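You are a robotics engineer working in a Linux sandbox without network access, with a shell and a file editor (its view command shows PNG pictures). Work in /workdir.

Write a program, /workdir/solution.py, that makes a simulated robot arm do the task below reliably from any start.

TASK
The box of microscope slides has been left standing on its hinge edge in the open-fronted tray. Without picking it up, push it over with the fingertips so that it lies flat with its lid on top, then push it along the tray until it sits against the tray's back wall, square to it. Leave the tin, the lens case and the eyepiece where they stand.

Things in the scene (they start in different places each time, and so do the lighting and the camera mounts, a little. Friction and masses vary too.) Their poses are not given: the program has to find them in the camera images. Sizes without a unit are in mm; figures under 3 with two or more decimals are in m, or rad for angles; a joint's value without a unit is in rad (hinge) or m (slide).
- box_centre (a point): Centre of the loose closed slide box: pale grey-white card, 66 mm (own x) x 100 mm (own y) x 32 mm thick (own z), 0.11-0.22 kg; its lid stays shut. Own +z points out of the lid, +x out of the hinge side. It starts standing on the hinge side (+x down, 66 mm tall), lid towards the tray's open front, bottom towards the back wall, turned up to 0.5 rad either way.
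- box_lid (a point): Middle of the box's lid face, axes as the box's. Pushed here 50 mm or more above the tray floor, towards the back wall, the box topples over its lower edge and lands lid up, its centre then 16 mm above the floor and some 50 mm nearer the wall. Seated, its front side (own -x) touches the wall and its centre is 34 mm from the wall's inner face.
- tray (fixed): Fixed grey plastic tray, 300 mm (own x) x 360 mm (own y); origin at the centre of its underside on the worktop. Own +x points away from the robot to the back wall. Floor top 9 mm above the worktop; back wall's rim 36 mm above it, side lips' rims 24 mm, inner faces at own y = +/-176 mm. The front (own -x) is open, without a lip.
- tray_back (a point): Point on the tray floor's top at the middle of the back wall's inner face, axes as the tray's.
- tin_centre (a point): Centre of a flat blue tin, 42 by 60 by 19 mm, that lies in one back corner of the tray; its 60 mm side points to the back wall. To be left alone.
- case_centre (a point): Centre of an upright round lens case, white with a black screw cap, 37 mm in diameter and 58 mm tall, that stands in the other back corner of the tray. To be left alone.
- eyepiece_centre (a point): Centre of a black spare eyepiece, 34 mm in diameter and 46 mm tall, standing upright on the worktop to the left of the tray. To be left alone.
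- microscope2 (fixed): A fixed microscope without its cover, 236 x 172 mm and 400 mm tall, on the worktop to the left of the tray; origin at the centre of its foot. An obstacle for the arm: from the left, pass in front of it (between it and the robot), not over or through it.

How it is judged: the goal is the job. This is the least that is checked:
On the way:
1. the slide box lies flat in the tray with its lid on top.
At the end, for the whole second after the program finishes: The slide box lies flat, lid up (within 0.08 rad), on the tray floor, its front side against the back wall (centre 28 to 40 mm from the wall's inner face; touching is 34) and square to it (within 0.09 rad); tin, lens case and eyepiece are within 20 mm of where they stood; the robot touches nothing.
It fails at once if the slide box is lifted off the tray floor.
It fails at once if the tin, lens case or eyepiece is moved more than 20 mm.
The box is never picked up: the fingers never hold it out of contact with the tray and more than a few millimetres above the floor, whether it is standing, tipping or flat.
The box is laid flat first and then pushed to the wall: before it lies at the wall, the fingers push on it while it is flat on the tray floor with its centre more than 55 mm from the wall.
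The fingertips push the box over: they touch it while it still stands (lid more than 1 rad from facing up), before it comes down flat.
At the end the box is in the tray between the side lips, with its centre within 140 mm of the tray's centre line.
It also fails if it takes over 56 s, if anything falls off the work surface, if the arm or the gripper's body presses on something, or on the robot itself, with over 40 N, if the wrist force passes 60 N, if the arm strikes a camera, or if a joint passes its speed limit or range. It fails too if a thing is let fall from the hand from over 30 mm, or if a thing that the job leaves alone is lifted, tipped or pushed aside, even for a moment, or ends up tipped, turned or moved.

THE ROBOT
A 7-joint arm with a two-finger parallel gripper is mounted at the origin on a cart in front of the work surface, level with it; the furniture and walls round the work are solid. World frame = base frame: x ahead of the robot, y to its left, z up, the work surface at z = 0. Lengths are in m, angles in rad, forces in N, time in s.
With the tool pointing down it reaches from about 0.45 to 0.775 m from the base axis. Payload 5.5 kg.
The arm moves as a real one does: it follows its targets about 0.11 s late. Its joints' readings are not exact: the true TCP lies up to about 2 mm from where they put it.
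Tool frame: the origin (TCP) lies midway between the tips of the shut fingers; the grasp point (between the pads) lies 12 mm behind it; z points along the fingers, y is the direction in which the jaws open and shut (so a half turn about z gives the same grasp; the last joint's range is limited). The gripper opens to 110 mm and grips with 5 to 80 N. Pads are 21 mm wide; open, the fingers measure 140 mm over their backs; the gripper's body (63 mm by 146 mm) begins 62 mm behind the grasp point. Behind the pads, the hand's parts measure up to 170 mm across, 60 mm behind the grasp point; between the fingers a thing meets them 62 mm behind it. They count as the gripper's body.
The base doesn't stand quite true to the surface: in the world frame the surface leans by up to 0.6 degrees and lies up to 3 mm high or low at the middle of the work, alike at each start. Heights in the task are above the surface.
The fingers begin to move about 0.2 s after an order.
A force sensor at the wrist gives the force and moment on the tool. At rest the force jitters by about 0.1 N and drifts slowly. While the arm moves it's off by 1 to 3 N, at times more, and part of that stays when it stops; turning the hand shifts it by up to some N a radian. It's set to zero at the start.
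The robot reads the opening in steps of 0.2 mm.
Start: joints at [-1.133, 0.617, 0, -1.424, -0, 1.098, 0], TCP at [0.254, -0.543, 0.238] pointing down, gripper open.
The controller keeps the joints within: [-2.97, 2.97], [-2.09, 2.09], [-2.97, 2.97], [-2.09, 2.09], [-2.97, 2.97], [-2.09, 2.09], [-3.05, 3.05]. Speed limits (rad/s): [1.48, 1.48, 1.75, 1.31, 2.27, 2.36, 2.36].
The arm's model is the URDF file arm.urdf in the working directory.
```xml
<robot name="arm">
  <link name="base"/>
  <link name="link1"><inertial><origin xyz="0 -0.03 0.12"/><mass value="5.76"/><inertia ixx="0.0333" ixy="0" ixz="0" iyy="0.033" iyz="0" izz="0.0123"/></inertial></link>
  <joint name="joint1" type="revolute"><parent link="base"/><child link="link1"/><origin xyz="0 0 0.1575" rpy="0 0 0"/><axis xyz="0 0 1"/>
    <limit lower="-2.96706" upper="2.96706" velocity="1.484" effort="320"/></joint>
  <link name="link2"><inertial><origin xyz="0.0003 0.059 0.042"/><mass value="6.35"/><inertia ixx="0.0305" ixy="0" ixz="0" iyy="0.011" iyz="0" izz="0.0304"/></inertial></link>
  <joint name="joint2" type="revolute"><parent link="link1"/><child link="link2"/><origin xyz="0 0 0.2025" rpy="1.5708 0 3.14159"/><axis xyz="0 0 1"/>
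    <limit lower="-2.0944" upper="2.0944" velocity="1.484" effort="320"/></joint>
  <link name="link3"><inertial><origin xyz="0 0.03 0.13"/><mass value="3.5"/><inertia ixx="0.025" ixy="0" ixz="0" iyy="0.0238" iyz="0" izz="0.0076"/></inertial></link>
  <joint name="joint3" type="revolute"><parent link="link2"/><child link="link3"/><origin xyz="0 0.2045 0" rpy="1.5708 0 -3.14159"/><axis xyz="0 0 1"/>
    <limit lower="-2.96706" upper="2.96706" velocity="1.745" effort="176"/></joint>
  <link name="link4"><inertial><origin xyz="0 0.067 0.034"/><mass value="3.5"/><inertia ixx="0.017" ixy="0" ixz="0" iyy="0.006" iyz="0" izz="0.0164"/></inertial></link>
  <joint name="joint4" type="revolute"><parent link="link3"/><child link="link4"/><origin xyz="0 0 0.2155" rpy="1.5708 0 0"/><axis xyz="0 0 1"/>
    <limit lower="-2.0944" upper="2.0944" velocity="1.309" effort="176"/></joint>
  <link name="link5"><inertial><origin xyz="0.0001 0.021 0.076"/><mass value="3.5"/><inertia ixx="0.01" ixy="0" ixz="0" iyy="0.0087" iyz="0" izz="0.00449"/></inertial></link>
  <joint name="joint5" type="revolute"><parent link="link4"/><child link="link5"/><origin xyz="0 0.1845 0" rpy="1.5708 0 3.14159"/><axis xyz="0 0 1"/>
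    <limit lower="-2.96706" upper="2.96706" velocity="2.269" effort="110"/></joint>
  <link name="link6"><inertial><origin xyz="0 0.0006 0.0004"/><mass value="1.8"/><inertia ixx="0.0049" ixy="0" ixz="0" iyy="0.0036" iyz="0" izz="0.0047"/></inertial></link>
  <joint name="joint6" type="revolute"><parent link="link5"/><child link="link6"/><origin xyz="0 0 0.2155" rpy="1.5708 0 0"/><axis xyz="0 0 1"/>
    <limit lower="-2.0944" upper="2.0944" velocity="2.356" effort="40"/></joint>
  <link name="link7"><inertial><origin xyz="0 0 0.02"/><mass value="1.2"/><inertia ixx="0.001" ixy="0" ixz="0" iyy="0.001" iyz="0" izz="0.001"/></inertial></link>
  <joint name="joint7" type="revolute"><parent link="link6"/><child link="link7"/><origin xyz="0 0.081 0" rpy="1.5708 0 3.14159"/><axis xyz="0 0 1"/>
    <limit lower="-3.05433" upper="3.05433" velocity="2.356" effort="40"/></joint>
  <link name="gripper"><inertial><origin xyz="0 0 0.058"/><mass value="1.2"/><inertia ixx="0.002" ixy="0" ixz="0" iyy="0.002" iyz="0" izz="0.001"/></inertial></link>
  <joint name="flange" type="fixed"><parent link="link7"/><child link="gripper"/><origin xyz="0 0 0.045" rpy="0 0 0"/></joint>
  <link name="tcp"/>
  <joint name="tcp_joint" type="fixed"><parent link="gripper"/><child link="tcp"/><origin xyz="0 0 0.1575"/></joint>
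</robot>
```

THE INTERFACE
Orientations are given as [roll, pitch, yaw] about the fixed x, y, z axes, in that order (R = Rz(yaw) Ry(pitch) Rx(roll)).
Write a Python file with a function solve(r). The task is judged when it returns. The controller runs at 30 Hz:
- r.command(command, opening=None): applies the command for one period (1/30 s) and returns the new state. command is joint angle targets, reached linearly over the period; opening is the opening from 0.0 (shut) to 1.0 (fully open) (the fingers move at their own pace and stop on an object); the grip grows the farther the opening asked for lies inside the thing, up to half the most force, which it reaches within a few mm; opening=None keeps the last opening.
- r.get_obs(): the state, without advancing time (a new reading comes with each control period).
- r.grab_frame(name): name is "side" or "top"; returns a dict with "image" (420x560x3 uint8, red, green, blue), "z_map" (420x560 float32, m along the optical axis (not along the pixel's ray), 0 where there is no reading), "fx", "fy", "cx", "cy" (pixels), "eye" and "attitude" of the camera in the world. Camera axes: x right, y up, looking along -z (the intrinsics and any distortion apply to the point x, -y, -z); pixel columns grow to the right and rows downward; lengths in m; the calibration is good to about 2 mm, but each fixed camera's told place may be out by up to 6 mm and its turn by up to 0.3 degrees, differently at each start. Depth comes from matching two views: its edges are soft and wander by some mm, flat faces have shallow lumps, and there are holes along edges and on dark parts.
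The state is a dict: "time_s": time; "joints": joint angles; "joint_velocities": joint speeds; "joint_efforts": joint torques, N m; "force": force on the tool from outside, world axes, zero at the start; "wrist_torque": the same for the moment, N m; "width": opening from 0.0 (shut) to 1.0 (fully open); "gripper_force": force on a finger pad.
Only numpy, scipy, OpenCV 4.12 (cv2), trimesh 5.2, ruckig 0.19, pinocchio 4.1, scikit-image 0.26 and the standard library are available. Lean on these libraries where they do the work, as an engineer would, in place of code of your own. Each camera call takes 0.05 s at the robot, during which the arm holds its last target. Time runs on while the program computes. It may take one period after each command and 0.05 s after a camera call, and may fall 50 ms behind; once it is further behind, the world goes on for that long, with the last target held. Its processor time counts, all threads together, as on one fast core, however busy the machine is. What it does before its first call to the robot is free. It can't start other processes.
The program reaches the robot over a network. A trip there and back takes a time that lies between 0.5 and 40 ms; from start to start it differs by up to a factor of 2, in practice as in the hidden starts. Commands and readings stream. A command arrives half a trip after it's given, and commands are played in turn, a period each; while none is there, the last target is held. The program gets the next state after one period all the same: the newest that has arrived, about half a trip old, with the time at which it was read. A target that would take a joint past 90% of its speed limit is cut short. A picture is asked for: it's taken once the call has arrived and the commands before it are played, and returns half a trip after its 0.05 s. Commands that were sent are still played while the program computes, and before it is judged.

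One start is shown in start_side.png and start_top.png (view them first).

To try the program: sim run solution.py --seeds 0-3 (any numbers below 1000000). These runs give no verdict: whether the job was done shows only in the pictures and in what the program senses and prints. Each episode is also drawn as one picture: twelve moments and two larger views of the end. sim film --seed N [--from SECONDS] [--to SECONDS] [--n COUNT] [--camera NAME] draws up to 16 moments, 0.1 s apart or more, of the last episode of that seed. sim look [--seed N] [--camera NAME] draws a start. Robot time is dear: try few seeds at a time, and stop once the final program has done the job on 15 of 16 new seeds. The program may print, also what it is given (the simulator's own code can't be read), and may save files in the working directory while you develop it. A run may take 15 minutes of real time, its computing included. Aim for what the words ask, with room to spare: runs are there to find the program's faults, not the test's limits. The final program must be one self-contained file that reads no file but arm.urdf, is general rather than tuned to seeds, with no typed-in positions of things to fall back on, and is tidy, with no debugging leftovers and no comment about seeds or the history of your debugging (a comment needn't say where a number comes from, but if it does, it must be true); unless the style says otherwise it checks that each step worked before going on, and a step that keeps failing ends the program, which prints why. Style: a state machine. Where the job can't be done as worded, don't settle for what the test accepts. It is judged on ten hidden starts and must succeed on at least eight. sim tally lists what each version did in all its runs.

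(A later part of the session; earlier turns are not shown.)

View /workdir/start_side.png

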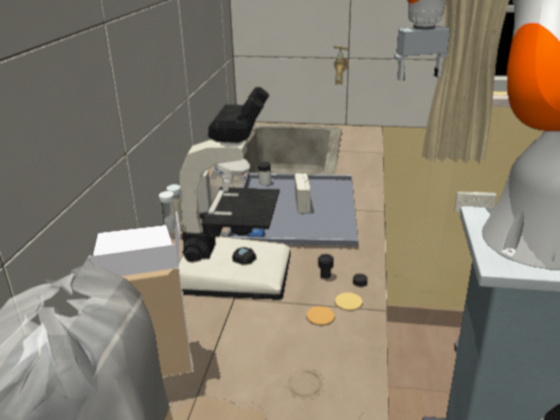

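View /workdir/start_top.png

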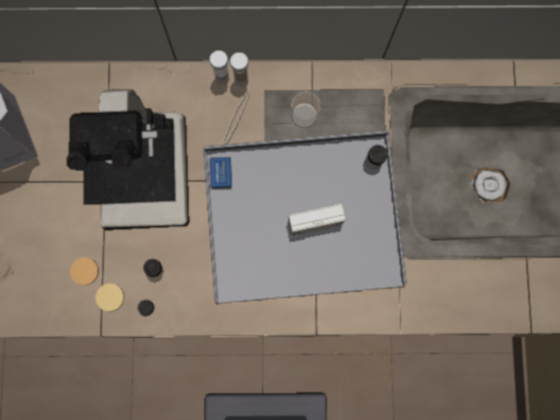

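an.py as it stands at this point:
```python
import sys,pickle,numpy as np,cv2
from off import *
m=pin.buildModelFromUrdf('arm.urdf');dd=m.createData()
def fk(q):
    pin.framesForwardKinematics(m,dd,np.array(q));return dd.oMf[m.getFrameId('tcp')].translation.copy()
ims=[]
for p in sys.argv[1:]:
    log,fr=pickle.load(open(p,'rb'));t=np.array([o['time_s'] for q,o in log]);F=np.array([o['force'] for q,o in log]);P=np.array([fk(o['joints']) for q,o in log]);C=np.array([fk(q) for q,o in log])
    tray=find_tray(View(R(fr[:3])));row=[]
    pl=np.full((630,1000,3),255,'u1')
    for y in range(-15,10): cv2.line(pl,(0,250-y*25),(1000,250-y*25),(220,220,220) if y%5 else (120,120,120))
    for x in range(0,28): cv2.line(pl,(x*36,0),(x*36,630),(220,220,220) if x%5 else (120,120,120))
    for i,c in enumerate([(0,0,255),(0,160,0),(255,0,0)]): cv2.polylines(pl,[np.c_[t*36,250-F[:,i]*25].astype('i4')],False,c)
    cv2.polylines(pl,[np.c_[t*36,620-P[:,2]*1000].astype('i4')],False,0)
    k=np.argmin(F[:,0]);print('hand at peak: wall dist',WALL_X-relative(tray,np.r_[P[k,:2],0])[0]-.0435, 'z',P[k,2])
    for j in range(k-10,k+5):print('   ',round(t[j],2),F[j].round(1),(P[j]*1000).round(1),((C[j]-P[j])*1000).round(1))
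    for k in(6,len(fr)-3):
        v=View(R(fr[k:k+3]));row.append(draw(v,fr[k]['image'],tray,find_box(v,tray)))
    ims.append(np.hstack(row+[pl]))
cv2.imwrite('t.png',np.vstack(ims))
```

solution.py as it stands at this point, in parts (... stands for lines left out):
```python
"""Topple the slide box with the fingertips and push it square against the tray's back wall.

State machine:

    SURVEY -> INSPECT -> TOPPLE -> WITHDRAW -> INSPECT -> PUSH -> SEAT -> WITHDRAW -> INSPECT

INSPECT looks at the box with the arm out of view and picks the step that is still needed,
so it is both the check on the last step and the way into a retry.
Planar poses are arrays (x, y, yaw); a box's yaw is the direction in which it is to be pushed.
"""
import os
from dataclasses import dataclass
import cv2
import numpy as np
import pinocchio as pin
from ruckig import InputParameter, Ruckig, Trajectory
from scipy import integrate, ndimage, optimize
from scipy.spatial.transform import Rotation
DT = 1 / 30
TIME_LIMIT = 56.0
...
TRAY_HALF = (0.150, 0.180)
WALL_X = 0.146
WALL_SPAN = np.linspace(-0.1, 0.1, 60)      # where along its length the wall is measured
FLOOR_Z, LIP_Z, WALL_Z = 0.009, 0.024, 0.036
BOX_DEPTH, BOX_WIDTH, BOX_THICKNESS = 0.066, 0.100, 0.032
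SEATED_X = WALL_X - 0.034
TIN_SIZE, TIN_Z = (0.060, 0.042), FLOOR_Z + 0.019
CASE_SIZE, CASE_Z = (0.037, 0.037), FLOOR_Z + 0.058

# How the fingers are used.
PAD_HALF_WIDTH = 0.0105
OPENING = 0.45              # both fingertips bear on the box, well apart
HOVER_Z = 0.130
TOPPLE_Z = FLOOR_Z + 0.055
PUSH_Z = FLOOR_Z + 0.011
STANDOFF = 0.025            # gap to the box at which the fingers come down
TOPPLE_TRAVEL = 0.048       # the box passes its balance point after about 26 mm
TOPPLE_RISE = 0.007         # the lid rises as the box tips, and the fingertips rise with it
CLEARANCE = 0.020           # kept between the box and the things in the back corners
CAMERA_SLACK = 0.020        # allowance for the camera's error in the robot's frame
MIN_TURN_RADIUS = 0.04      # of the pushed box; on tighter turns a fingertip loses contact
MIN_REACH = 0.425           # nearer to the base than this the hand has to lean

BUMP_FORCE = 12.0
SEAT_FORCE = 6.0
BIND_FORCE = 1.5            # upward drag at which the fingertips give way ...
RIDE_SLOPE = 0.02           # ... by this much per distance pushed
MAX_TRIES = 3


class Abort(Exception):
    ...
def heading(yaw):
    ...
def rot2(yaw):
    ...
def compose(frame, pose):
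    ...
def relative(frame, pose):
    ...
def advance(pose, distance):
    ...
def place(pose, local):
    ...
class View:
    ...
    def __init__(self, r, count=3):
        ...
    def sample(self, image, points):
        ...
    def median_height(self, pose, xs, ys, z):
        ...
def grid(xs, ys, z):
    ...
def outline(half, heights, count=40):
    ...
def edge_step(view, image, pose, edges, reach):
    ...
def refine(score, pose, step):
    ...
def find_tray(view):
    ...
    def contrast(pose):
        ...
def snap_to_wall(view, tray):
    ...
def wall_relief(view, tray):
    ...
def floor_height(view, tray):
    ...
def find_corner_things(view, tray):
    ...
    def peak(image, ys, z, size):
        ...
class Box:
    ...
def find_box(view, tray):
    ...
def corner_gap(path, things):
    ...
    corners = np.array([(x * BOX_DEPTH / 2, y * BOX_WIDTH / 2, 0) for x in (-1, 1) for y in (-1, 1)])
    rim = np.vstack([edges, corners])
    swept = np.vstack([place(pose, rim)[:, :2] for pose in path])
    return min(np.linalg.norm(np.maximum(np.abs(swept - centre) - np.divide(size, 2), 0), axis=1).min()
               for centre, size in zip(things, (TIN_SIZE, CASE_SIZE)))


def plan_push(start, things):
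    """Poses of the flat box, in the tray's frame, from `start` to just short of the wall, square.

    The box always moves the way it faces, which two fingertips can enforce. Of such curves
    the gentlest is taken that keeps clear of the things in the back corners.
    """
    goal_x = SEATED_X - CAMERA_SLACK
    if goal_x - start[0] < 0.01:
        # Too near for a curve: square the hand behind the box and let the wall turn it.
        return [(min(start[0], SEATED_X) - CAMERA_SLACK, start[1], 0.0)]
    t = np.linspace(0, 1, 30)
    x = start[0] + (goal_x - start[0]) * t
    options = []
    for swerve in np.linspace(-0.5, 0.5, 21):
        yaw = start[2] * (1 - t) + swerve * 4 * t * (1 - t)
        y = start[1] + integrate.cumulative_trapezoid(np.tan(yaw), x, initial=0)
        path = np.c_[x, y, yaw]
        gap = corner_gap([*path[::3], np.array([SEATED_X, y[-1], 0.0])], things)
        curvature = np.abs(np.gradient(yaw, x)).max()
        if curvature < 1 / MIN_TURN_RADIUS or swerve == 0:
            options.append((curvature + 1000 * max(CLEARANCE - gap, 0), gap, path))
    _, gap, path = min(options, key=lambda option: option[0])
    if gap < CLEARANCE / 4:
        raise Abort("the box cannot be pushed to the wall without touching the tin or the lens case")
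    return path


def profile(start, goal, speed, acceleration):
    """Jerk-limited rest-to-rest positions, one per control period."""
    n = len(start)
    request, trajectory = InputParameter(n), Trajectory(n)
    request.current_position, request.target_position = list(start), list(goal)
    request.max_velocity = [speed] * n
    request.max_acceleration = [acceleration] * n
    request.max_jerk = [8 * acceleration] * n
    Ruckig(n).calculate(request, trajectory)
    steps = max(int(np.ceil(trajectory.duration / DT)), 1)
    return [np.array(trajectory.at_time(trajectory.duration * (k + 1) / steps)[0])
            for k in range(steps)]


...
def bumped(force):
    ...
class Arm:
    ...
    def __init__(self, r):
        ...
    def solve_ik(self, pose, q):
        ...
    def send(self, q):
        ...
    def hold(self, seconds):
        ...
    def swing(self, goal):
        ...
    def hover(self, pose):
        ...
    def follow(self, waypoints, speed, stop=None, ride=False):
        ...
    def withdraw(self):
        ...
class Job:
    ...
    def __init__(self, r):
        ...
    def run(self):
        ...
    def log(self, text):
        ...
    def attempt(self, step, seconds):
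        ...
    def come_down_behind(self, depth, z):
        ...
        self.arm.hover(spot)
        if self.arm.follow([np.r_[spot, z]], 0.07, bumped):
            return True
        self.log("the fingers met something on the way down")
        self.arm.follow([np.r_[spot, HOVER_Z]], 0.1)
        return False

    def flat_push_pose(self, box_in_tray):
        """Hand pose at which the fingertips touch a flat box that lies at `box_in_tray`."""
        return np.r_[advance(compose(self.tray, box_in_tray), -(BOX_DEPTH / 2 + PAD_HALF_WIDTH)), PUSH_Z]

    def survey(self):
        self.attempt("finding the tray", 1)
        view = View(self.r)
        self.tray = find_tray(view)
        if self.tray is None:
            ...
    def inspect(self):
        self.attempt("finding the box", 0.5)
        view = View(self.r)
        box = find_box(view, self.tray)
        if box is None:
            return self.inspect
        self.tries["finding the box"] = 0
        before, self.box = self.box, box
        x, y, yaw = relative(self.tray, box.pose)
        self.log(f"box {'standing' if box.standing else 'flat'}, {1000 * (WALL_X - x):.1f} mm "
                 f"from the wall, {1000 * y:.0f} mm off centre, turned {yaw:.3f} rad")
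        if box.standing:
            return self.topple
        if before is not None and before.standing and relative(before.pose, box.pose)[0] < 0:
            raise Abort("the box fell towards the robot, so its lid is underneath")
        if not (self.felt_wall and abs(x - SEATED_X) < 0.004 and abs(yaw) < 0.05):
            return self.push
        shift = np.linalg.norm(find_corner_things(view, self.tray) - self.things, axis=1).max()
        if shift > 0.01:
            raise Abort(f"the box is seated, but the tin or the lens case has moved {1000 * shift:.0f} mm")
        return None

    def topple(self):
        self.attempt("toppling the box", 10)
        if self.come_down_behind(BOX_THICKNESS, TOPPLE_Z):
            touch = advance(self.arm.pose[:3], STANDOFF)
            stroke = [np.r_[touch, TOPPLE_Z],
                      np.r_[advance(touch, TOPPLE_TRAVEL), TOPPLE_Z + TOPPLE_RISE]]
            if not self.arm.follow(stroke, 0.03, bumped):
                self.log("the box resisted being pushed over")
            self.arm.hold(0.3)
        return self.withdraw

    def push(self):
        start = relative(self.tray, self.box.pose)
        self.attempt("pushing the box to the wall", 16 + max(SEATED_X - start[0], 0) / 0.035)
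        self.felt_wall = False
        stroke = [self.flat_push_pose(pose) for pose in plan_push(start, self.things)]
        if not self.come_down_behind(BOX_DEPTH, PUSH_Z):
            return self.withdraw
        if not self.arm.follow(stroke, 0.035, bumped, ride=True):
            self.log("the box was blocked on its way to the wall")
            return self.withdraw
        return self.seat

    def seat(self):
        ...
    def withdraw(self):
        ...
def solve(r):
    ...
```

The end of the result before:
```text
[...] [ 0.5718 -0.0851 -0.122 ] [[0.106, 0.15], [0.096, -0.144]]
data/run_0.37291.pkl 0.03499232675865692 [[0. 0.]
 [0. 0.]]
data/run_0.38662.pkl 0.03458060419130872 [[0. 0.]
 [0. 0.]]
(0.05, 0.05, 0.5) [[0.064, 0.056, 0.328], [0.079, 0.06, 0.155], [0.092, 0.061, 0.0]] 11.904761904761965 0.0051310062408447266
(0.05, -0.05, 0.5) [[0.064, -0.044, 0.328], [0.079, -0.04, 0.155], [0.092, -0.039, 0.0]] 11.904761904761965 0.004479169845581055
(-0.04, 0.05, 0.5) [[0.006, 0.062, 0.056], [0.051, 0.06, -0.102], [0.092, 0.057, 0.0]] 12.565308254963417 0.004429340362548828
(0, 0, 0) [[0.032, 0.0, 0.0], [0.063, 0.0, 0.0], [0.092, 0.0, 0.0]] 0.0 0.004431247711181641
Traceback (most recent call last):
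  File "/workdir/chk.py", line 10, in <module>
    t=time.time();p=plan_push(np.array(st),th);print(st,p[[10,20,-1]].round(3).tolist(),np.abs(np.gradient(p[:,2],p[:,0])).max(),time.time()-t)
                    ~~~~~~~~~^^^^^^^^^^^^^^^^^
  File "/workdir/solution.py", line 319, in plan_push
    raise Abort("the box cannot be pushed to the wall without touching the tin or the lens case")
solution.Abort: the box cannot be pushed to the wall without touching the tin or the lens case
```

```bash
cd /workdir; sed -i 's/for swerve in np.linspace(-0.5, 0.5, 21):/for swerve in 0.05 * np.arange(-10, 11):/' solution.py; rm data/run*; cat solution.py tail.txt > dev.py; sim run dev.py --seeds 10-13; python3 an.py data/run* | grep hand; python3 -c "
import cv2;i=cv2.imread('t.png');cv2.imwrite('t.png',cv2.resize(i,None,fx=.7,fy=.7,interpolation=cv2.INTER_AREA))"
```

View /workdir/t.png

```text
seed 10: ran (25.6 s, 0.22 s of it while the program computed)
  peaks (forces smoothed over 0.04 s; joint_speed as a share of its limit): {'wrist_N': 14.53, 'joint_speed': 0.67}
  printed:
    [  0.4 s] tray at [ 0.58  -0.094 -0.099]; in it, tin at [0.098 0.15 ] and lens case at [ 0.1   -0.148]
    [  0.6 s] box standing, 187.4 mm from the wall, -34 mm off centre, turned 0.342 rad
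    [  9.7 s] box flat, 141.1 mm from the wall, -18 mm off centre, turned 0.344 rad
    [ 20.9 s] felt the wall
    [ 24.3 s] box flat, 34.6 mm from the wall, -3 mm off centre, turned 0.003 rad
    [ 24.3 s] done: the box lies flat and square against the back wall
    data/run_0.37586.pkl
seed 11: ran (28.11 s, 0.21 s of it while the program computed)
  peaks (forces smoothed over 0.04 s; joint_speed as a share of its limit): {'wrist_N': 15.41, 'joint_speed': 0.67}
  printed:
    [  0.4 s] tray at [ 0.527 -0.088 -0.13 ]; in it, tin at [0.106 0.15 ] and lens case at [ 0.1  -0.15]
    [  0.5 s] box standing, 216.7 mm from the wall, 41 mm off centre, turned -0.378 rad
    [ 10.0 s] box flat, 171.3 mm from the wall, 23 mm off centre, turned -0.371 rad
    [ 23.4 s] felt the wall
    [ 26.8 s] box flat, 35.1 mm from the wall, 5 mm off centre, turned 0.001 rad
    [ 26.8 s] done: the box lies flat and square against the back wall
    data/run_0.36414.pkl
seed 12: ran (26.27 s, 0.21 s of it while the program computed)
  peaks (forces smoothed over 0.04 s; joint_speed as a share of its limit): {'wrist_N': 16.96, 'joint_speed': 0.67}
  printed:
    [  0.4 s] tray at [ 0.542 -0.067 -0.093]; in it, tin at [0.106 0.15 ] and lens case at [ 0.092 -0.15 ]
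    [  0.6 s] box standing, 201.2 mm from the wall, -15 mm off centre, turned -0.381 rad
    [  9.9 s] box flat, 156.0 mm from the wall, -34 mm off centre, turned -0.383 rad
    [ 21.6 s] felt the wall
    [ 25.0 s] box flat, 34.9 mm from the wall, -53 mm off centre, turned 0.002 rad
    [ 25.0 s] done: the box lies flat and square against the back wall
    data/run_0.36784.pkl
seed 13: ran (26.58 s, 0.17 s of it while the program computed)
  peaks (forces smoothed over 0.04 s; joint_speed as a share of its limit): {'wrist_N': 16.05, 'joint_speed': 0.67}
  printed:
    [  0.3 s] tray at [ 0.58  -0.073 -0.069]; in it, tin at [0.106 0.152] and lens case at [ 0.092 -0.15 ]
    [  0.5 s] box standing, 222.6 mm from the wall, 44 mm off centre, turned -0.494 rad
    [ 10.0 s] box flat, 179.7 mm from the wall, 21 mm off centre, turned -0.497 rad
    [ 21.8 s] felt the wall
    [ 25.3 s] box flat, 35.0 mm from the wall, -13 mm off centre, turned 0.001 rad
    [ 25.3 s] done: the box lies flat and square against the back wall
    data/run_0.38699.pkl
seed 10 drawn, picture: /workdir/pics/film_14_10.png
seed 11 drawn, picture: /workdir/pics/film_14_11.png
seed 12 drawn, picture: /workdir/pics/film_14_12.png
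seed 13 drawn, picture: /workdir/pics/film_14_13.png
4 run
hand at peak: wall dist 0.026284677710322085 z 0.020264060274361284
hand at peak: wall dist 0.03331914690659804 z 0.020385512910791187
hand at peak: wall dist 0.03283360451411363 z 0.01997159092495926
hand at peak: wall dist 0.03828528124251539 z 0.020578982177343358
```

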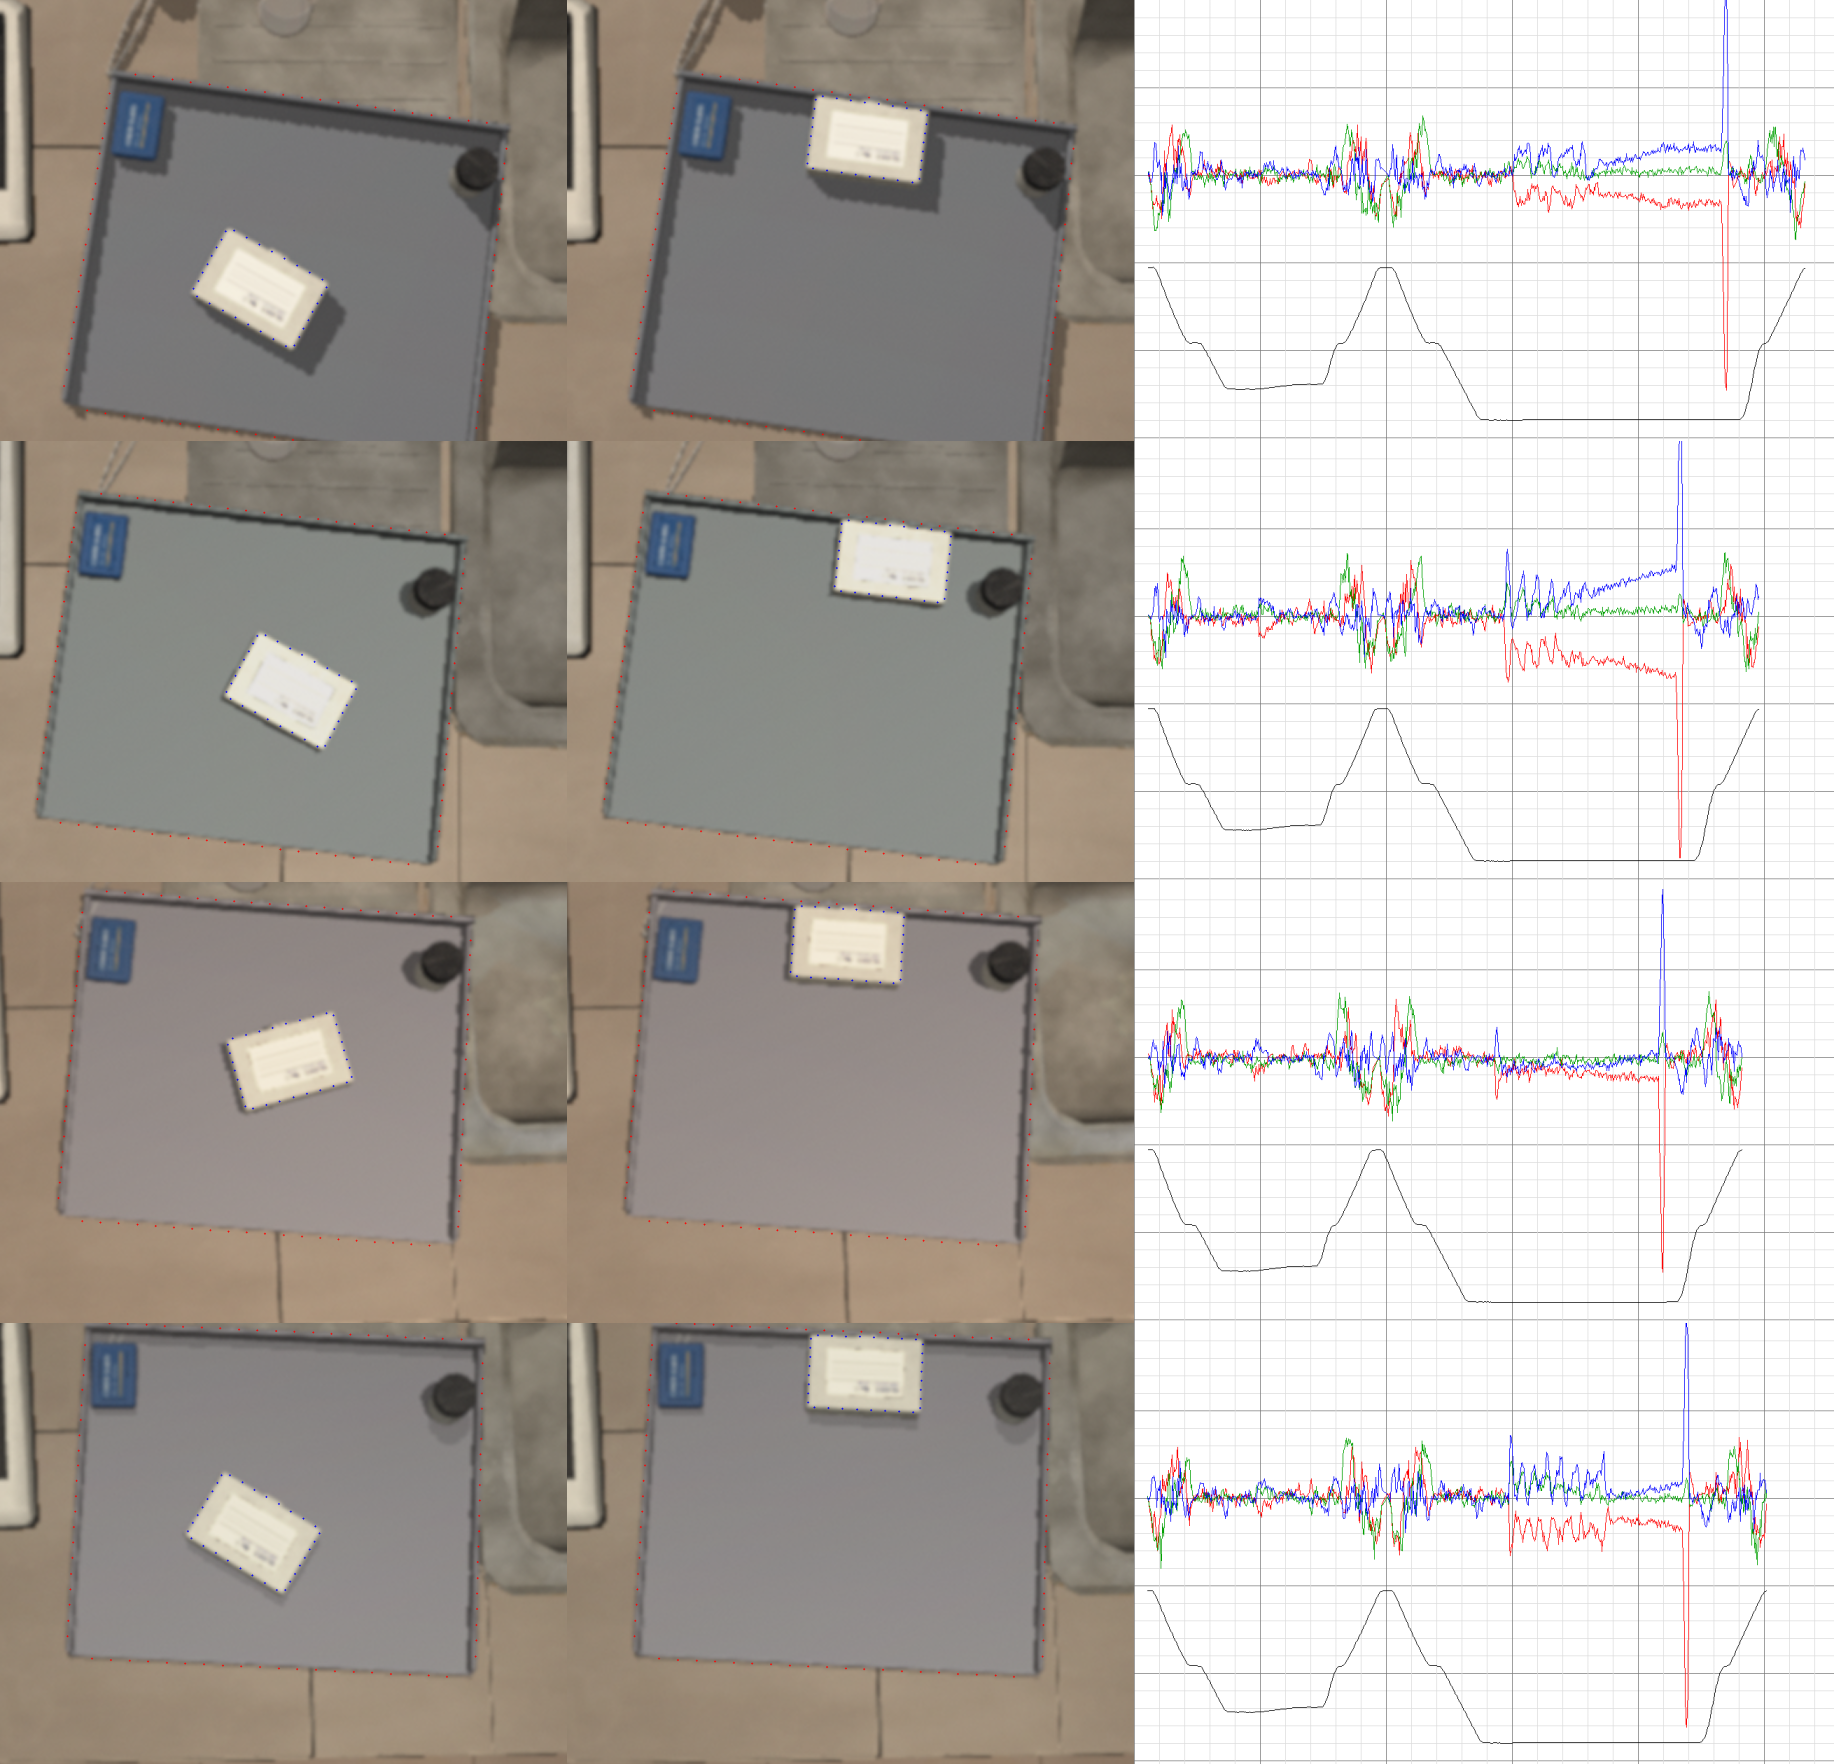

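```bash
cd /workdir; cat > pl.py <<'E'
from solution import *
th=np.array([[.098,.146],[.09,-.144]])
for x in(-.08,-.05,-.02,-.01):
  for y,yaw in((.03,.5),(.04,.5),(.05,.5),(.05,.3),(.05,0),(.06,.5)):
    st=advance(np.array([x,y,yaw]),.049)
    try:
        p=np.array(plan_push(st,th));print(x,y,yaw,'end y %.3f curv %.1f gap %.3f minyaw %.2f'%(p[-1,1],np.abs(np.gradient(p[:,2],p[:,0])).max(),corner_gap([*p,np.array([SEATED_X,p[-1,1],0])],th),p[:,2].min()))
    except Abort: print(x,y,yaw,'ABORT')
E
python3 pl.py
```

```text
-0.08 0.03 0.5 end y 0.052 curv 15.9 gap 0.019 minyaw -0.19
-0.08 0.04 0.5 end y 0.053 curv 18.8 gap 0.016 minyaw -0.28
-0.08 0.05 0.5 ABORT
-0.08 0.05 0.3 end y 0.050 curv 14.7 gap 0.020 minyaw -0.26
-0.08 0.05 0 end y 0.050 curv 0.0 gap 0.025 minyaw 0.00
-0.08 0.06 0.5 ABORT
-0.05 0.03 0.5 end y 0.052 curv 20.7 gap 0.017 minyaw -0.19
-0.05 0.04 0.5 ABORT
-0.05 0.05 0.5 ABORT
-0.05 0.05 0.3 ABORT
-0.05 0.05 0 end y 0.050 curv 0.0 gap 0.025 minyaw 0.00
-0.05 0.06 0.5 ABORT
-0.02 0.03 0.5 ABORT
-0.02 0.04 0.5 ABORT
-0.02 0.05 0.5 ABORT
-0.02 0.05 0.3 ABORT
-0.02 0.05 0 end y 0.050 curv 0.0 gap 0.025 minyaw 0.00
-0.02 0.06 0.5 ABORT
-0.01 0.03 0.5 ABORT
-0.01 0.04 0.5 ABORT
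-0.01 0.05 0.5 ABORT
-0.01 0.05 0.3 ABORT
-0.01 0.05 0 end y 0.050 curv 0.0 gap 0.025 minyaw 0.00
-0.01 0.06 0.5 ABORT
```

```bash
cd /workdir; python3 - <<'E'
s=open('solution.py').read()
def rep(a,b):
    global s
    assert s.count(a)==1,a
    s=s.replace(a,b)
a=s.index('def plan_push');b=s.index('def profile')
s=s[:a]+'''def plan_push(start, things):
    """Poses of the flat box, in the tray's frame, from `start` to just short of the wall, square.

    The box is turned square over the first part of the way, and may be carried sideways
    ("crab") by the fingertips' friction. Both move the line of the push off the middle of the
    box's side; it has to stay between the fingertips. Of the paths that keep clear of the things
    in the back corners, the one that moves it least is taken.
    """
    goal_x = SEATED_X - CAMERA_SLACK
    if goal_x - start[0] < 0.01:
        # Too near for a curve: square the hand behind the box and let the wall turn it.
        return [(min(start[0], SEATED_X) - CAMERA_SLACK, start[1], 0.0)]
    t = np.linspace(0, 1, 31)
    x = start[0] + (goal_x - start[0]) * t
    options = []
    for share, crab in itertools.product((1.0, 0.8, 0.6, 0.5, 0.4, 0.3), np.linspace(-MAX_CRAB, MAX_CRAB, 13)):
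        yaw = start[2] * np.maximum(1 - t / share, 0)
        y = start[1] + integrate.cumulative_trapezoid(np.tan(yaw + crab), x, initial=0)
        path = np.c_[x, y, yaw]
        gap = corner_gap([*path[::3], np.array([SEATED_X, y[-1], 0.0])], things)
        offset = np.abs(BOX_DEPTH / 2 * np.tan(crab) + FRICTION_RADIUS ** 2 * np.gradient(yaw, x)).max()
        cost = (offset + 0.03 * abs(crab) + 3 * max(CLEARANCE - gap, 0)
                + 10 * max(offset - FINGER_REACH, 0))
        options.append((cost, gap, path))
    _, gap, path = min(options, key=lambda option: option[0])
    if gap < 0.003:
        raise Abort("the box cannot be pushed to the wall without touching the tin or the lens case")
    return path


'''+s[b:]
rep("import os\n","import itertools\nimport os\n")
rep("MIN_TURN_RADIUS = 0.04      # of the pushed box; on tighter turns a fingertip loses contact\n",
"MAX_CRAB = 0.45             # angle between the way the box faces and the way it is pushed\nFRICTION_RADIUS = 0.048     # effective lever of the floor's friction against turning the box\n")
rep("OPENING = 0.45              # both fingertips bear on the box, well apart\n","OPENING = 0.55              # both fingertips bear on the box, well apart\nFINGER_REACH = 0.042        # a push can act this far to either side of the hand's middle\n")
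rep("CLEARANCE = 0.020 ","CLEARANCE = 0.025 ")
open('solution.py','w').write(s)
E
python3 pl.py
cat solution.py > dev.py; cat >> dev.py <<'E'
_pp=plan_push
def plan_push(start,things):
    sg=np.sign(start[2]); th=things.copy()
    k=np.argmax(th[:,1]*sg); th[k]=[start[0]+0.075,start[1]+sg*0.078]   # as tight as the worst start
    th[1-k,1]=-sg*0.15
    p=_pp(start,th); print('plan',np.round(p[::6],3).tolist(),'gap',corner_gap(p,th)); return p
E
cat tail.txt >> dev.py; rm data/run*;  sim run dev.py --seeds 10-11
```

```text
-0.08 0.03 0.5 end y 0.030 curv 7.8 gap 0.026 minyaw 0.00
-0.08 0.04 0.5 end y 0.019 curv 7.8 gap 0.026 minyaw 0.00
-0.08 0.05 0.5 end y 0.025 curv 9.7 gap 0.020 minyaw 0.00
-0.08 0.05 0.3 end y 0.025 curv 4.8 gap 0.025 minyaw 0.00
-0.08 0.05 0 end y 0.050 curv 0.0 gap 0.025 minyaw 0.00
-0.08 0.06 0.5 ABORT
-0.05 0.03 0.5 end y 0.022 curv 8.4 gap 0.024 minyaw 0.00
-0.05 0.04 0.5 end y 0.032 curv 8.4 gap 0.015 minyaw 0.00
-0.05 0.05 0.5 ABORT
-0.05 0.05 0.3 end y 0.033 curv 7.9 gap 0.018 minyaw 0.00
-0.05 0.05 0 end y 0.050 curv 0.0 gap 0.025 minyaw 0.00
-0.05 0.06 0.5 ABORT
-0.02 0.03 0.5 end y 0.035 curv 9.1 gap 0.016 minyaw 0.00
-0.02 0.04 0.5 ABORT
-0.02 0.05 0.5 ABORT
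-0.02 0.05 0.3 ABORT
-0.02 0.05 0 end y 0.050 curv 0.0 gap 0.025 minyaw 0.00
-0.02 0.06 0.5 ABORT
-0.01 0.03 0.5 end y 0.050 curv 8.5 gap 0.011 minyaw 0.00
-0.01 0.04 0.5 ABORT
-0.01 0.05 0.5 ABORT
-0.01 0.05 0.3 ABORT
-0.01 0.05 0 end y 0.050 curv 0.0 gap 0.025 minyaw 0.00
-0.01 0.06 0.5 ABORT
seed 10: ran (11.01 s, 0.27 s of it while the program computed)
  peaks (forces smoothed over 0.04 s; joint_speed as a share of its limit): {'wrist_N': 3.16, 'joint_speed': 0.67}
  printed:
    [  0.4 s] tray at [ 0.58  -0.094 -0.099]; in it, tin at [0.098 0.15 ] and lens case at [ 0.1   -0.148]
    [  0.6 s] box standing, 187.4 mm from the wall, -34 mm off centre, turned 0.342 rad
    [  9.7 s] box flat, 141.0 mm from the wall, -18 mm off centre, turned 0.343 rad
    [  9.7 s] stopped: the box cannot be pushed to the wall without touching the tin or the lens case
    data/run_0.37586.pkl
seed 11: ran (11.3 s, 0.21 s of it while the program computed)
  peaks (forces smoothed over 0.04 s; joint_speed as a share of its limit): {'wrist_N': 3.37, 'joint_speed': 0.67}
  printed:
    [  0.4 s] tray at [ 0.527 -0.088 -0.13 ]; in it, tin at [0.106 0.15 ] and lens case at [ 0.1  -0.15]
    [  0.5 s] box standing, 216.7 mm from the wall, 41 mm off centre, turned -0.378 rad
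    [ 10.0 s] box flat, 171.1 mm from the wall, 23 mm off centre, turned -0.371 rad
    [ 10.0 s] stopped: the box cannot be pushed to the wall without touching the tin or the lens case
    data/run_0.36414.pkl
seed 10 drawn, picture: /workdir/pics/film_16_10.png
seed 11 drawn, picture: /workdir/pics/film_16_11.png
2 run
```

```bash
cd /workdir; python3 - <<'E'
s=open('solution.py').read()
def rep(a,b):
    global s
    assert s.count(a)==1,a
    s=s.replace(a,b)
rep('''    """Poses of the flat box, in the tray's frame, from `start` to just short of the wall, square.

''','''    """Poses of the flat box, in the tray's frame, from `start` to just short of the wall, square,
    and the gap they leave to the things in the back corners.

''')
rep('''Of the paths that keep clear of the things
    in the back corners, the one that moves it least is taken.''','''Of the paths that keep clear of the
    corners, the one that moves it least is taken.''')
rep('''        return [(min(start[0], SEATED_X) - CAMERA_SLACK, start[1], 0.0)]
''','''        path = np.array([(min(start[0], SEATED_X) - CAMERA_SLACK, start[1], 0.0)])
        return path, corner_gap([np.array([SEATED_X, start[1], 0.0])], things)
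''')
rep('''        options.append((cost, gap, path))
    _, gap, path = min(options, key=lambda option: option[0])
    if gap < 0.003:
        raise Abort("the box cannot be pushed to the wall without touching the tin or the lens case")
    return path
''','''        options.append(((gap < LEAST_GAP, cost), path, gap))
    return min(options, key=lambda option: option[0])[1:]


def plan_aim(start, things):
    """Poses, in the tray's frame, that turn the standing box just enough to fall well clear of the
    back corners; None if it needs no turning or there is no room for it.
    """
    radius = FRICTION_RADIUS ** 2 / (0.85 * FINGER_REACH)
    inwards = -np.sign(start[1]) * MAX_CRAB * 2 / 3
    path, chosen = [start], None
    for yaw in np.linspace(start[2], 0, 6):
        turn = yaw - path[-1][2]
        if turn:
            chord = radius * abs(turn) * heading(turn / 2 + inwards)
            path.append(compose(path[-1], (*chord, turn)))
        landing = advance(path[-1], (BOX_DEPTH + BOX_THICKNESS) / 2)
        if WALL_X - landing[0] < LEAST_RUN:
            break
        chosen = list(path) if len(path) > 1 else None
        if plan_push(landing, things)[1] > 0.8 * CLEARANCE:
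            break
    return chosen
''')
rep('''CAMERA_SLACK =''','''LEAST_GAP = 0.003           # ... and the least that is accepted where there is no more
LEAST_RUN = 0.070           # the toppled box's centre has to land this far from the wall
CAMERA_SLACK =''')
rep('''    def flat_push_pose(self, box_in_tray):
        """Hand pose at which the fingertips touch a flat box that lies at `box_in_tray`."""
        return np.r_[advance(compose(self.tray, box_in_tray), -(BOX_DEPTH / 2 + PAD_HALF_WIDTH)), PUSH_Z]
''','''    def slide(self, path, depth):
        """Slides the box, which is `depth` long, along a path in the tray's frame. False if blocked."""
        stroke = [np.r_[advance(compose(self.tray, pose), -(depth / 2 + PAD_HALF_WIDTH)), PUSH_Z]
                  for pose in path]
        if not self.come_down_behind(depth, PUSH_Z):
            return False
        if self.arm.follow(stroke, SLIDE_SPEED, bumped, ride=True):
            return True
        self.log("the box was blocked")
        return False
''')
rep('''        if box.standing:
            return self.topple
''','''        if box.standing:
            return self.aim if before is None else self.topple
''')
rep('''    def topple(self):
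''','''    def aim(self):
        """Turns the standing box with a low push if it would otherwise fall towards a back corner."""
        path = plan_aim(relative(self.tray, self.box.pose), self.things)
        if path is None:
            return self.topple
        self.log(f"turning the standing box to {path[-1][2]:.3f} rad")
        self.slide(path, BOX_THICKNESS)
        return self.withdraw

    def topple(self):
''')
a=s.index('        stroke = [self.flat_push_pose');b=s.index('    def seat(')
s=s[:a]+'''        path, gap = plan_push(start, self.things)
        if gap < LEAST_GAP:
            raise Abort("the box cannot be pushed to the wall without touching the tin or the lens case")
        self.log(f"pushing it to {1000 * path[-1][1]:.0f} mm off centre, {1000 * gap:.0f} mm clear of the corners")
        return self.seat if self.slide(path, BOX_DEPTH) else self.withdraw

'''+s[b:]
rep("0) / 0.035)","0) / SLIDE_SPEED)")
rep("BUMP_FORCE = 12.0\n","SLIDE_SPEED = 0.035\nBUMP_FORCE = 12.0\n")
rep('''    SURVEY -> INSPECT -> TOPPLE -> WITHDRAW -> INSPECT -> PUSH -> SEAT -> WITHDRAW -> INSPECT
''','''    SURVEY -> INSPECT -+-> AIM (only if needed) -+-> WITHDRAW -> INSPECT ...
                       +-> TOPPLE ---------------+
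                       +-> PUSH -> SEAT ---------+
                       +-> done
''')
open('solution.py','w').write(s)
E
cat > pl.py <<'E'
from solution import *
import time
th=np.array([[.098,.146],[.09,-.144]])
for x in(-.08,-.05,-.02,-.01):
  for y,yaw in((.03,.5),(.05,.5),(.05,.3),(.05,.1),(.05,0),(-.05,.5),(.05,-.2),(-.05,-.5)):
    st=np.array([x,y,yaw]);t=time.time();a=plan_aim(st,th);t=time.time()-t
    if a: st=a[-1]
    L=advance(st,.049);p,g=plan_push(L,th);print(x,y,yaw,'aim',a and a[-1].round(3),'land',L.round(3),'end y %.3f gap %.3f t %.2f'%(p[-1,1],g,t))
E
python3 pl.py
cat solution.py > sv.py; cat >> sv.py <<'E'
def solve(r):
    j=Job(r); 
    if j.survey()!=j.inspect: print('NOTRAY'); return
    b=find_box(View(r),j.tray)
    if b is None: print('NOBOX'); return
    p=relative(j.tray,b.pose); print('RES',j.tray.round(3),j.things.round(3).tolist(),p.round(3),b.standing,plan_aim(p,j.things) is not None)
E
sim run sv.py --seeds 100-129 | grep -E "^seed.*(ran|err)|RES|NO|Trace" | cut -c1-150 | paste - - | sed 's/: ran[^)]*)//'
```

```text
-0.08 0.03 0.5 aim None land [-0.037  0.053  0.5  ] end y 0.030 gap 0.026 t 0.02
-0.08 0.05 0.5 aim [-0.074  0.051  0.4  ] land [-0.028  0.07   0.4  ] end y 0.023 gap 0.023 t 0.04
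-0.08 0.05 0.3 aim None land [-0.033  0.064  0.3  ] end y 0.025 gap 0.026 t 0.02
-0.08 0.05 0.1 aim None land [-0.031  0.055  0.1  ] end y 0.041 gap 0.025 t 0.02
-0.08 0.05 0 aim None land [-0.031  0.05   0.   ] end y 0.050 gap 0.025 t 0.02
-0.08 -0.05 0.5 aim None land [-0.037 -0.027  0.5  ] end y 0.042 gap 0.033 t 0.02
-0.08 0.05 -0.2 aim None land [-0.032  0.04  -0.2  ] end y 0.018 gap 0.052 t 0.02
-0.08 -0.05 -0.5 aim None land [-0.037 -0.073 -0.5  ] end y -0.025 gap 0.022 t 0.02
-0.05 0.03 0.5 aim None land [-0.007  0.053  0.5  ] end y 0.022 gap 0.024 t 0.02
-0.05 0.05 0.5 aim [-0.018  0.048  0.   ] land [0.031 0.048 0.   ] end y 0.048 gap 0.027 t 0.11
-0.05 0.05 0.3 aim [-0.046  0.05   0.24 ] land [0.001 0.062 0.24 ] end y 0.025 gap 0.021 t 0.03
-0.05 0.05 0.1 aim None land [-0.001  0.055  0.1  ] end y 0.036 gap 0.025 t 0.02
-0.05 0.05 0 aim None land [-0.001  0.05   0.   ] end y 0.050 gap 0.025 t 0.02
-0.05 -0.05 0.5 aim None land [-0.007 -0.027  0.5  ] end y 0.036 gap 0.039 t 0.02
-0.05 0.05 -0.2 aim None land [-0.002  0.04  -0.2  ] end y 0.016 gap 0.048 t 0.02
-0.05 -0.05 -0.5 aim [-0.018 -0.048  0.   ] land [ 0.031 -0.048  0.   ] end y -0.048 gap 0.027 t 0.11
-0.02 0.03 0.5 aim [-0.007  0.031  0.3  ] land [0.04  0.046 0.3  ] end y 0.050 gap 0.021 t 0.06
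-0.02 0.05 0.5 aim [0.012 0.048 0.   ] land [0.061 0.048 0.   ] end y 0.048 gap 0.027 t 0.12
-0.02 0.05 0.3 aim [-0.005  0.048  0.06 ] land [0.044 0.051 0.06 ] end y 0.053 gap 0.022 t 0.09
-0.02 0.05 0.1 aim [-0.017  0.049  0.06 ] land [0.031 0.052 0.06 ] end y 0.054 gap 0.021 t 0.06
-0.02 0.05 0 aim None land [0.029 0.05  0.   ] end y 0.050 gap 0.025 t 0.02
-0.02 -0.05 0.5 aim None land [ 0.023 -0.027  0.5  ] end y 0.034 gap 0.041 t 0.02
-0.02 0.05 -0.2 aim None land [ 0.028  0.04  -0.2  ] end y 0.024 gap 0.041 t 0.02
-0.02 -0.05 -0.5 aim [ 0.012 -0.048  0.   ] land [ 0.061 -0.048  0.   ] end y -0.048 gap 0.027 t 0.11
-0.01 0.03 0.5 aim [0.009 0.031 0.2  ] land [0.057 0.041 0.2  ] end y 0.050 gap 0.025 t 0.07
-0.01 0.05 0.5 aim [0.022 0.048 0.   ] land [0.071 0.048 0.   ] end y 0.048 gap 0.027 t 0.11
-0.01 0.05 0.3 aim [0.005 0.048 0.06 ] land [0.054 0.051 0.06 ] end y 0.052 gap 0.022 t 0.09
-0.01 0.05 0.1 aim [-0.007  0.049  0.06 ] land [0.041 0.052 0.06 ] end y 0.054 gap 0.020 t 0.05
-0.01 0.05 0 aim None land [0.039 0.05  0.   ] end y 0.050 gap 0.025 t 0.02
-0.01 -0.05 0.5 aim None land [ 0.033 -0.027  0.5  ] end y 0.025 gap 0.050 t 0.02
-0.01 0.05 -0.2 aim None land [ 0.038  0.04  -0.2  ] end y 0.022 gap 0.039 t 0.02
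-0.01 -0.05 -0.5 aim [ 0.022 -0.048  0.   ] land [ 0.071 -0.048  0.   ] end y -0.048 gap 0.027 t 0.10
seed 100	    RES [ 0.571 -0.092 -0.127] [[0.102, -0.148], [0.098, 0.148]] [-0.005  0.002  0.414] True False
seed 101	    RES [ 0.58  -0.091  0.029] [[0.1, -0.152], [0.104, 0.148]] [-0.06   0.036 -0.131] True False
seed 102	    RES [ 0.544 -0.081 -0.055] [[0.108, 0.148], [0.1, -0.15]] [-0.03  -0.003  0.049] True False
seed 103	    RES [ 0.545 -0.086  0.101] [[0.102, 0.148], [0.096, -0.146]] [-0.015 -0.034  0.164] True False
seed 104	    RES [ 0.567 -0.079 -0.101] [[0.104, -0.146], [0.1, 0.152]] [-0.053  0.022 -0.081] True False
seed 105	    RES [ 0.567 -0.061 -0.002] [[0.102, 0.148], [0.092, -0.15]] [-0.052 -0.024  0.051] True False
seed 106	    RES [ 0.579 -0.107 -0.012] [[0.106, -0.15], [0.096, 0.146]] [-0.005 -0.024 -0.309] True False
seed 107	    RES [ 0.563 -0.093  0.067] [[0.094, -0.152], [0.092, 0.15]] [-0.042 -0.041  0.495] True False
seed 108	    RES [ 0.575 -0.088 -0.04 ] [[0.098, 0.15], [0.096, -0.152]] [-0.063 -0.039  0.385] True False
seed 109	    RES [ 0.554 -0.084 -0.044] [[0.102, -0.152], [0.098, 0.152]] [-0.036 -0.024  0.006] True False
seed 110	    RES [ 0.568 -0.088  0.001] [[0.094, -0.148], [0.092, 0.15]] [-0.064  0.028  0.196] True False
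seed 111	    RES [ 0.536 -0.104  0.04 ] [[0.094, -0.15], [0.096, 0.148]] [-0.022 -0.039  0.476] True False
seed 112	    RES [ 0.536 -0.069 -0.133] [[0.096, 0.15], [0.104, -0.15]] [-0.078  0.004 -0.236] True False
seed 113	    RES [ 0.538 -0.097  0.029] [[0.092, 0.15], [0.094, -0.148]] [-0.046  0.046 -0.325] True False
seed 114	    RES [ 0.559 -0.105  0.057] [[0.106, 0.148], [0.098, -0.15]] [-0.035  0.012  0.013] True False
seed 115	    RES [ 0.563 -0.085  0.091] [[0.098, -0.152], [0.092, 0.148]] [-0.083 -0.029 -0.093] True False
seed 116	    RES [ 0.534 -0.07   0.122] [[0.096, 0.148], [0.104, -0.148]] [-0.043  0.007  0.056] True False
seed 117	    RES [ 0.572 -0.096 -0.042] [[0.092, -0.148], [0.094, 0.152]] [-0.042 -0.014 -0.128] True False
seed 118	    RES [ 0.575 -0.071 -0.081] [[0.098, 0.152], [0.1, -0.15]] [-0.039 -0.043  0.43 ] True False
seed 119	    RES [ 0.581 -0.073 -0.101] [[0.096, -0.148], [0.098, 0.152]] [-0.022 -0.03  -0.494] True True
seed 120	    RES [ 0.573 -0.11   0.046] [[0.098, -0.15], [0.102, 0.152]] [-0.038  0.008 -0.116] True False
seed 121	    RES [ 0.558 -0.1    0.022] [[0.106, -0.15], [0.094, 0.146]] [-0.036  0.026 -0.11 ] True False
seed 122	    RES [ 0.567 -0.101 -0.083] [[0.106, 0.152], [0.098, -0.15]] [-0.016  0.007 -0.435] True False
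seed 123	    RES [ 0.57  -0.097 -0.084] [[0.104, 0.152], [0.102, -0.152]] [-0.07   0.029 -0.226] True False
seed 124	    RES [ 0.579 -0.078  0.068] [[0.098, 0.148], [0.104, -0.15]] [-0.031  0.034  0.088] True False
seed 125	    RES [ 0.571 -0.089 -0.088] [[0.096, -0.148], [0.092, 0.146]] [-0.075  0.017  0.369] True False
seed 126	    RES [ 0.53  -0.074  0.135] [[0.094, -0.148], [0.098, 0.148]] [-0.072 -0.038  0.431] True False
seed 127	    RES [ 0.534 -0.094  0.114] [[0.106, -0.15], [0.094, 0.148]] [-0.058  0.002  0.317] True False
seed 128	    RES [ 0.563 -0.088 -0.021] [[0.1, 0.148], [0.104, -0.146]] [-0.076  0.002  0.344] True False
seed 129	    RES [ 0.547 -0.097  0.113] [[0.106, 0.148], [0.092, -0.15]] [-0.022  0.026 -0.132] True False
```

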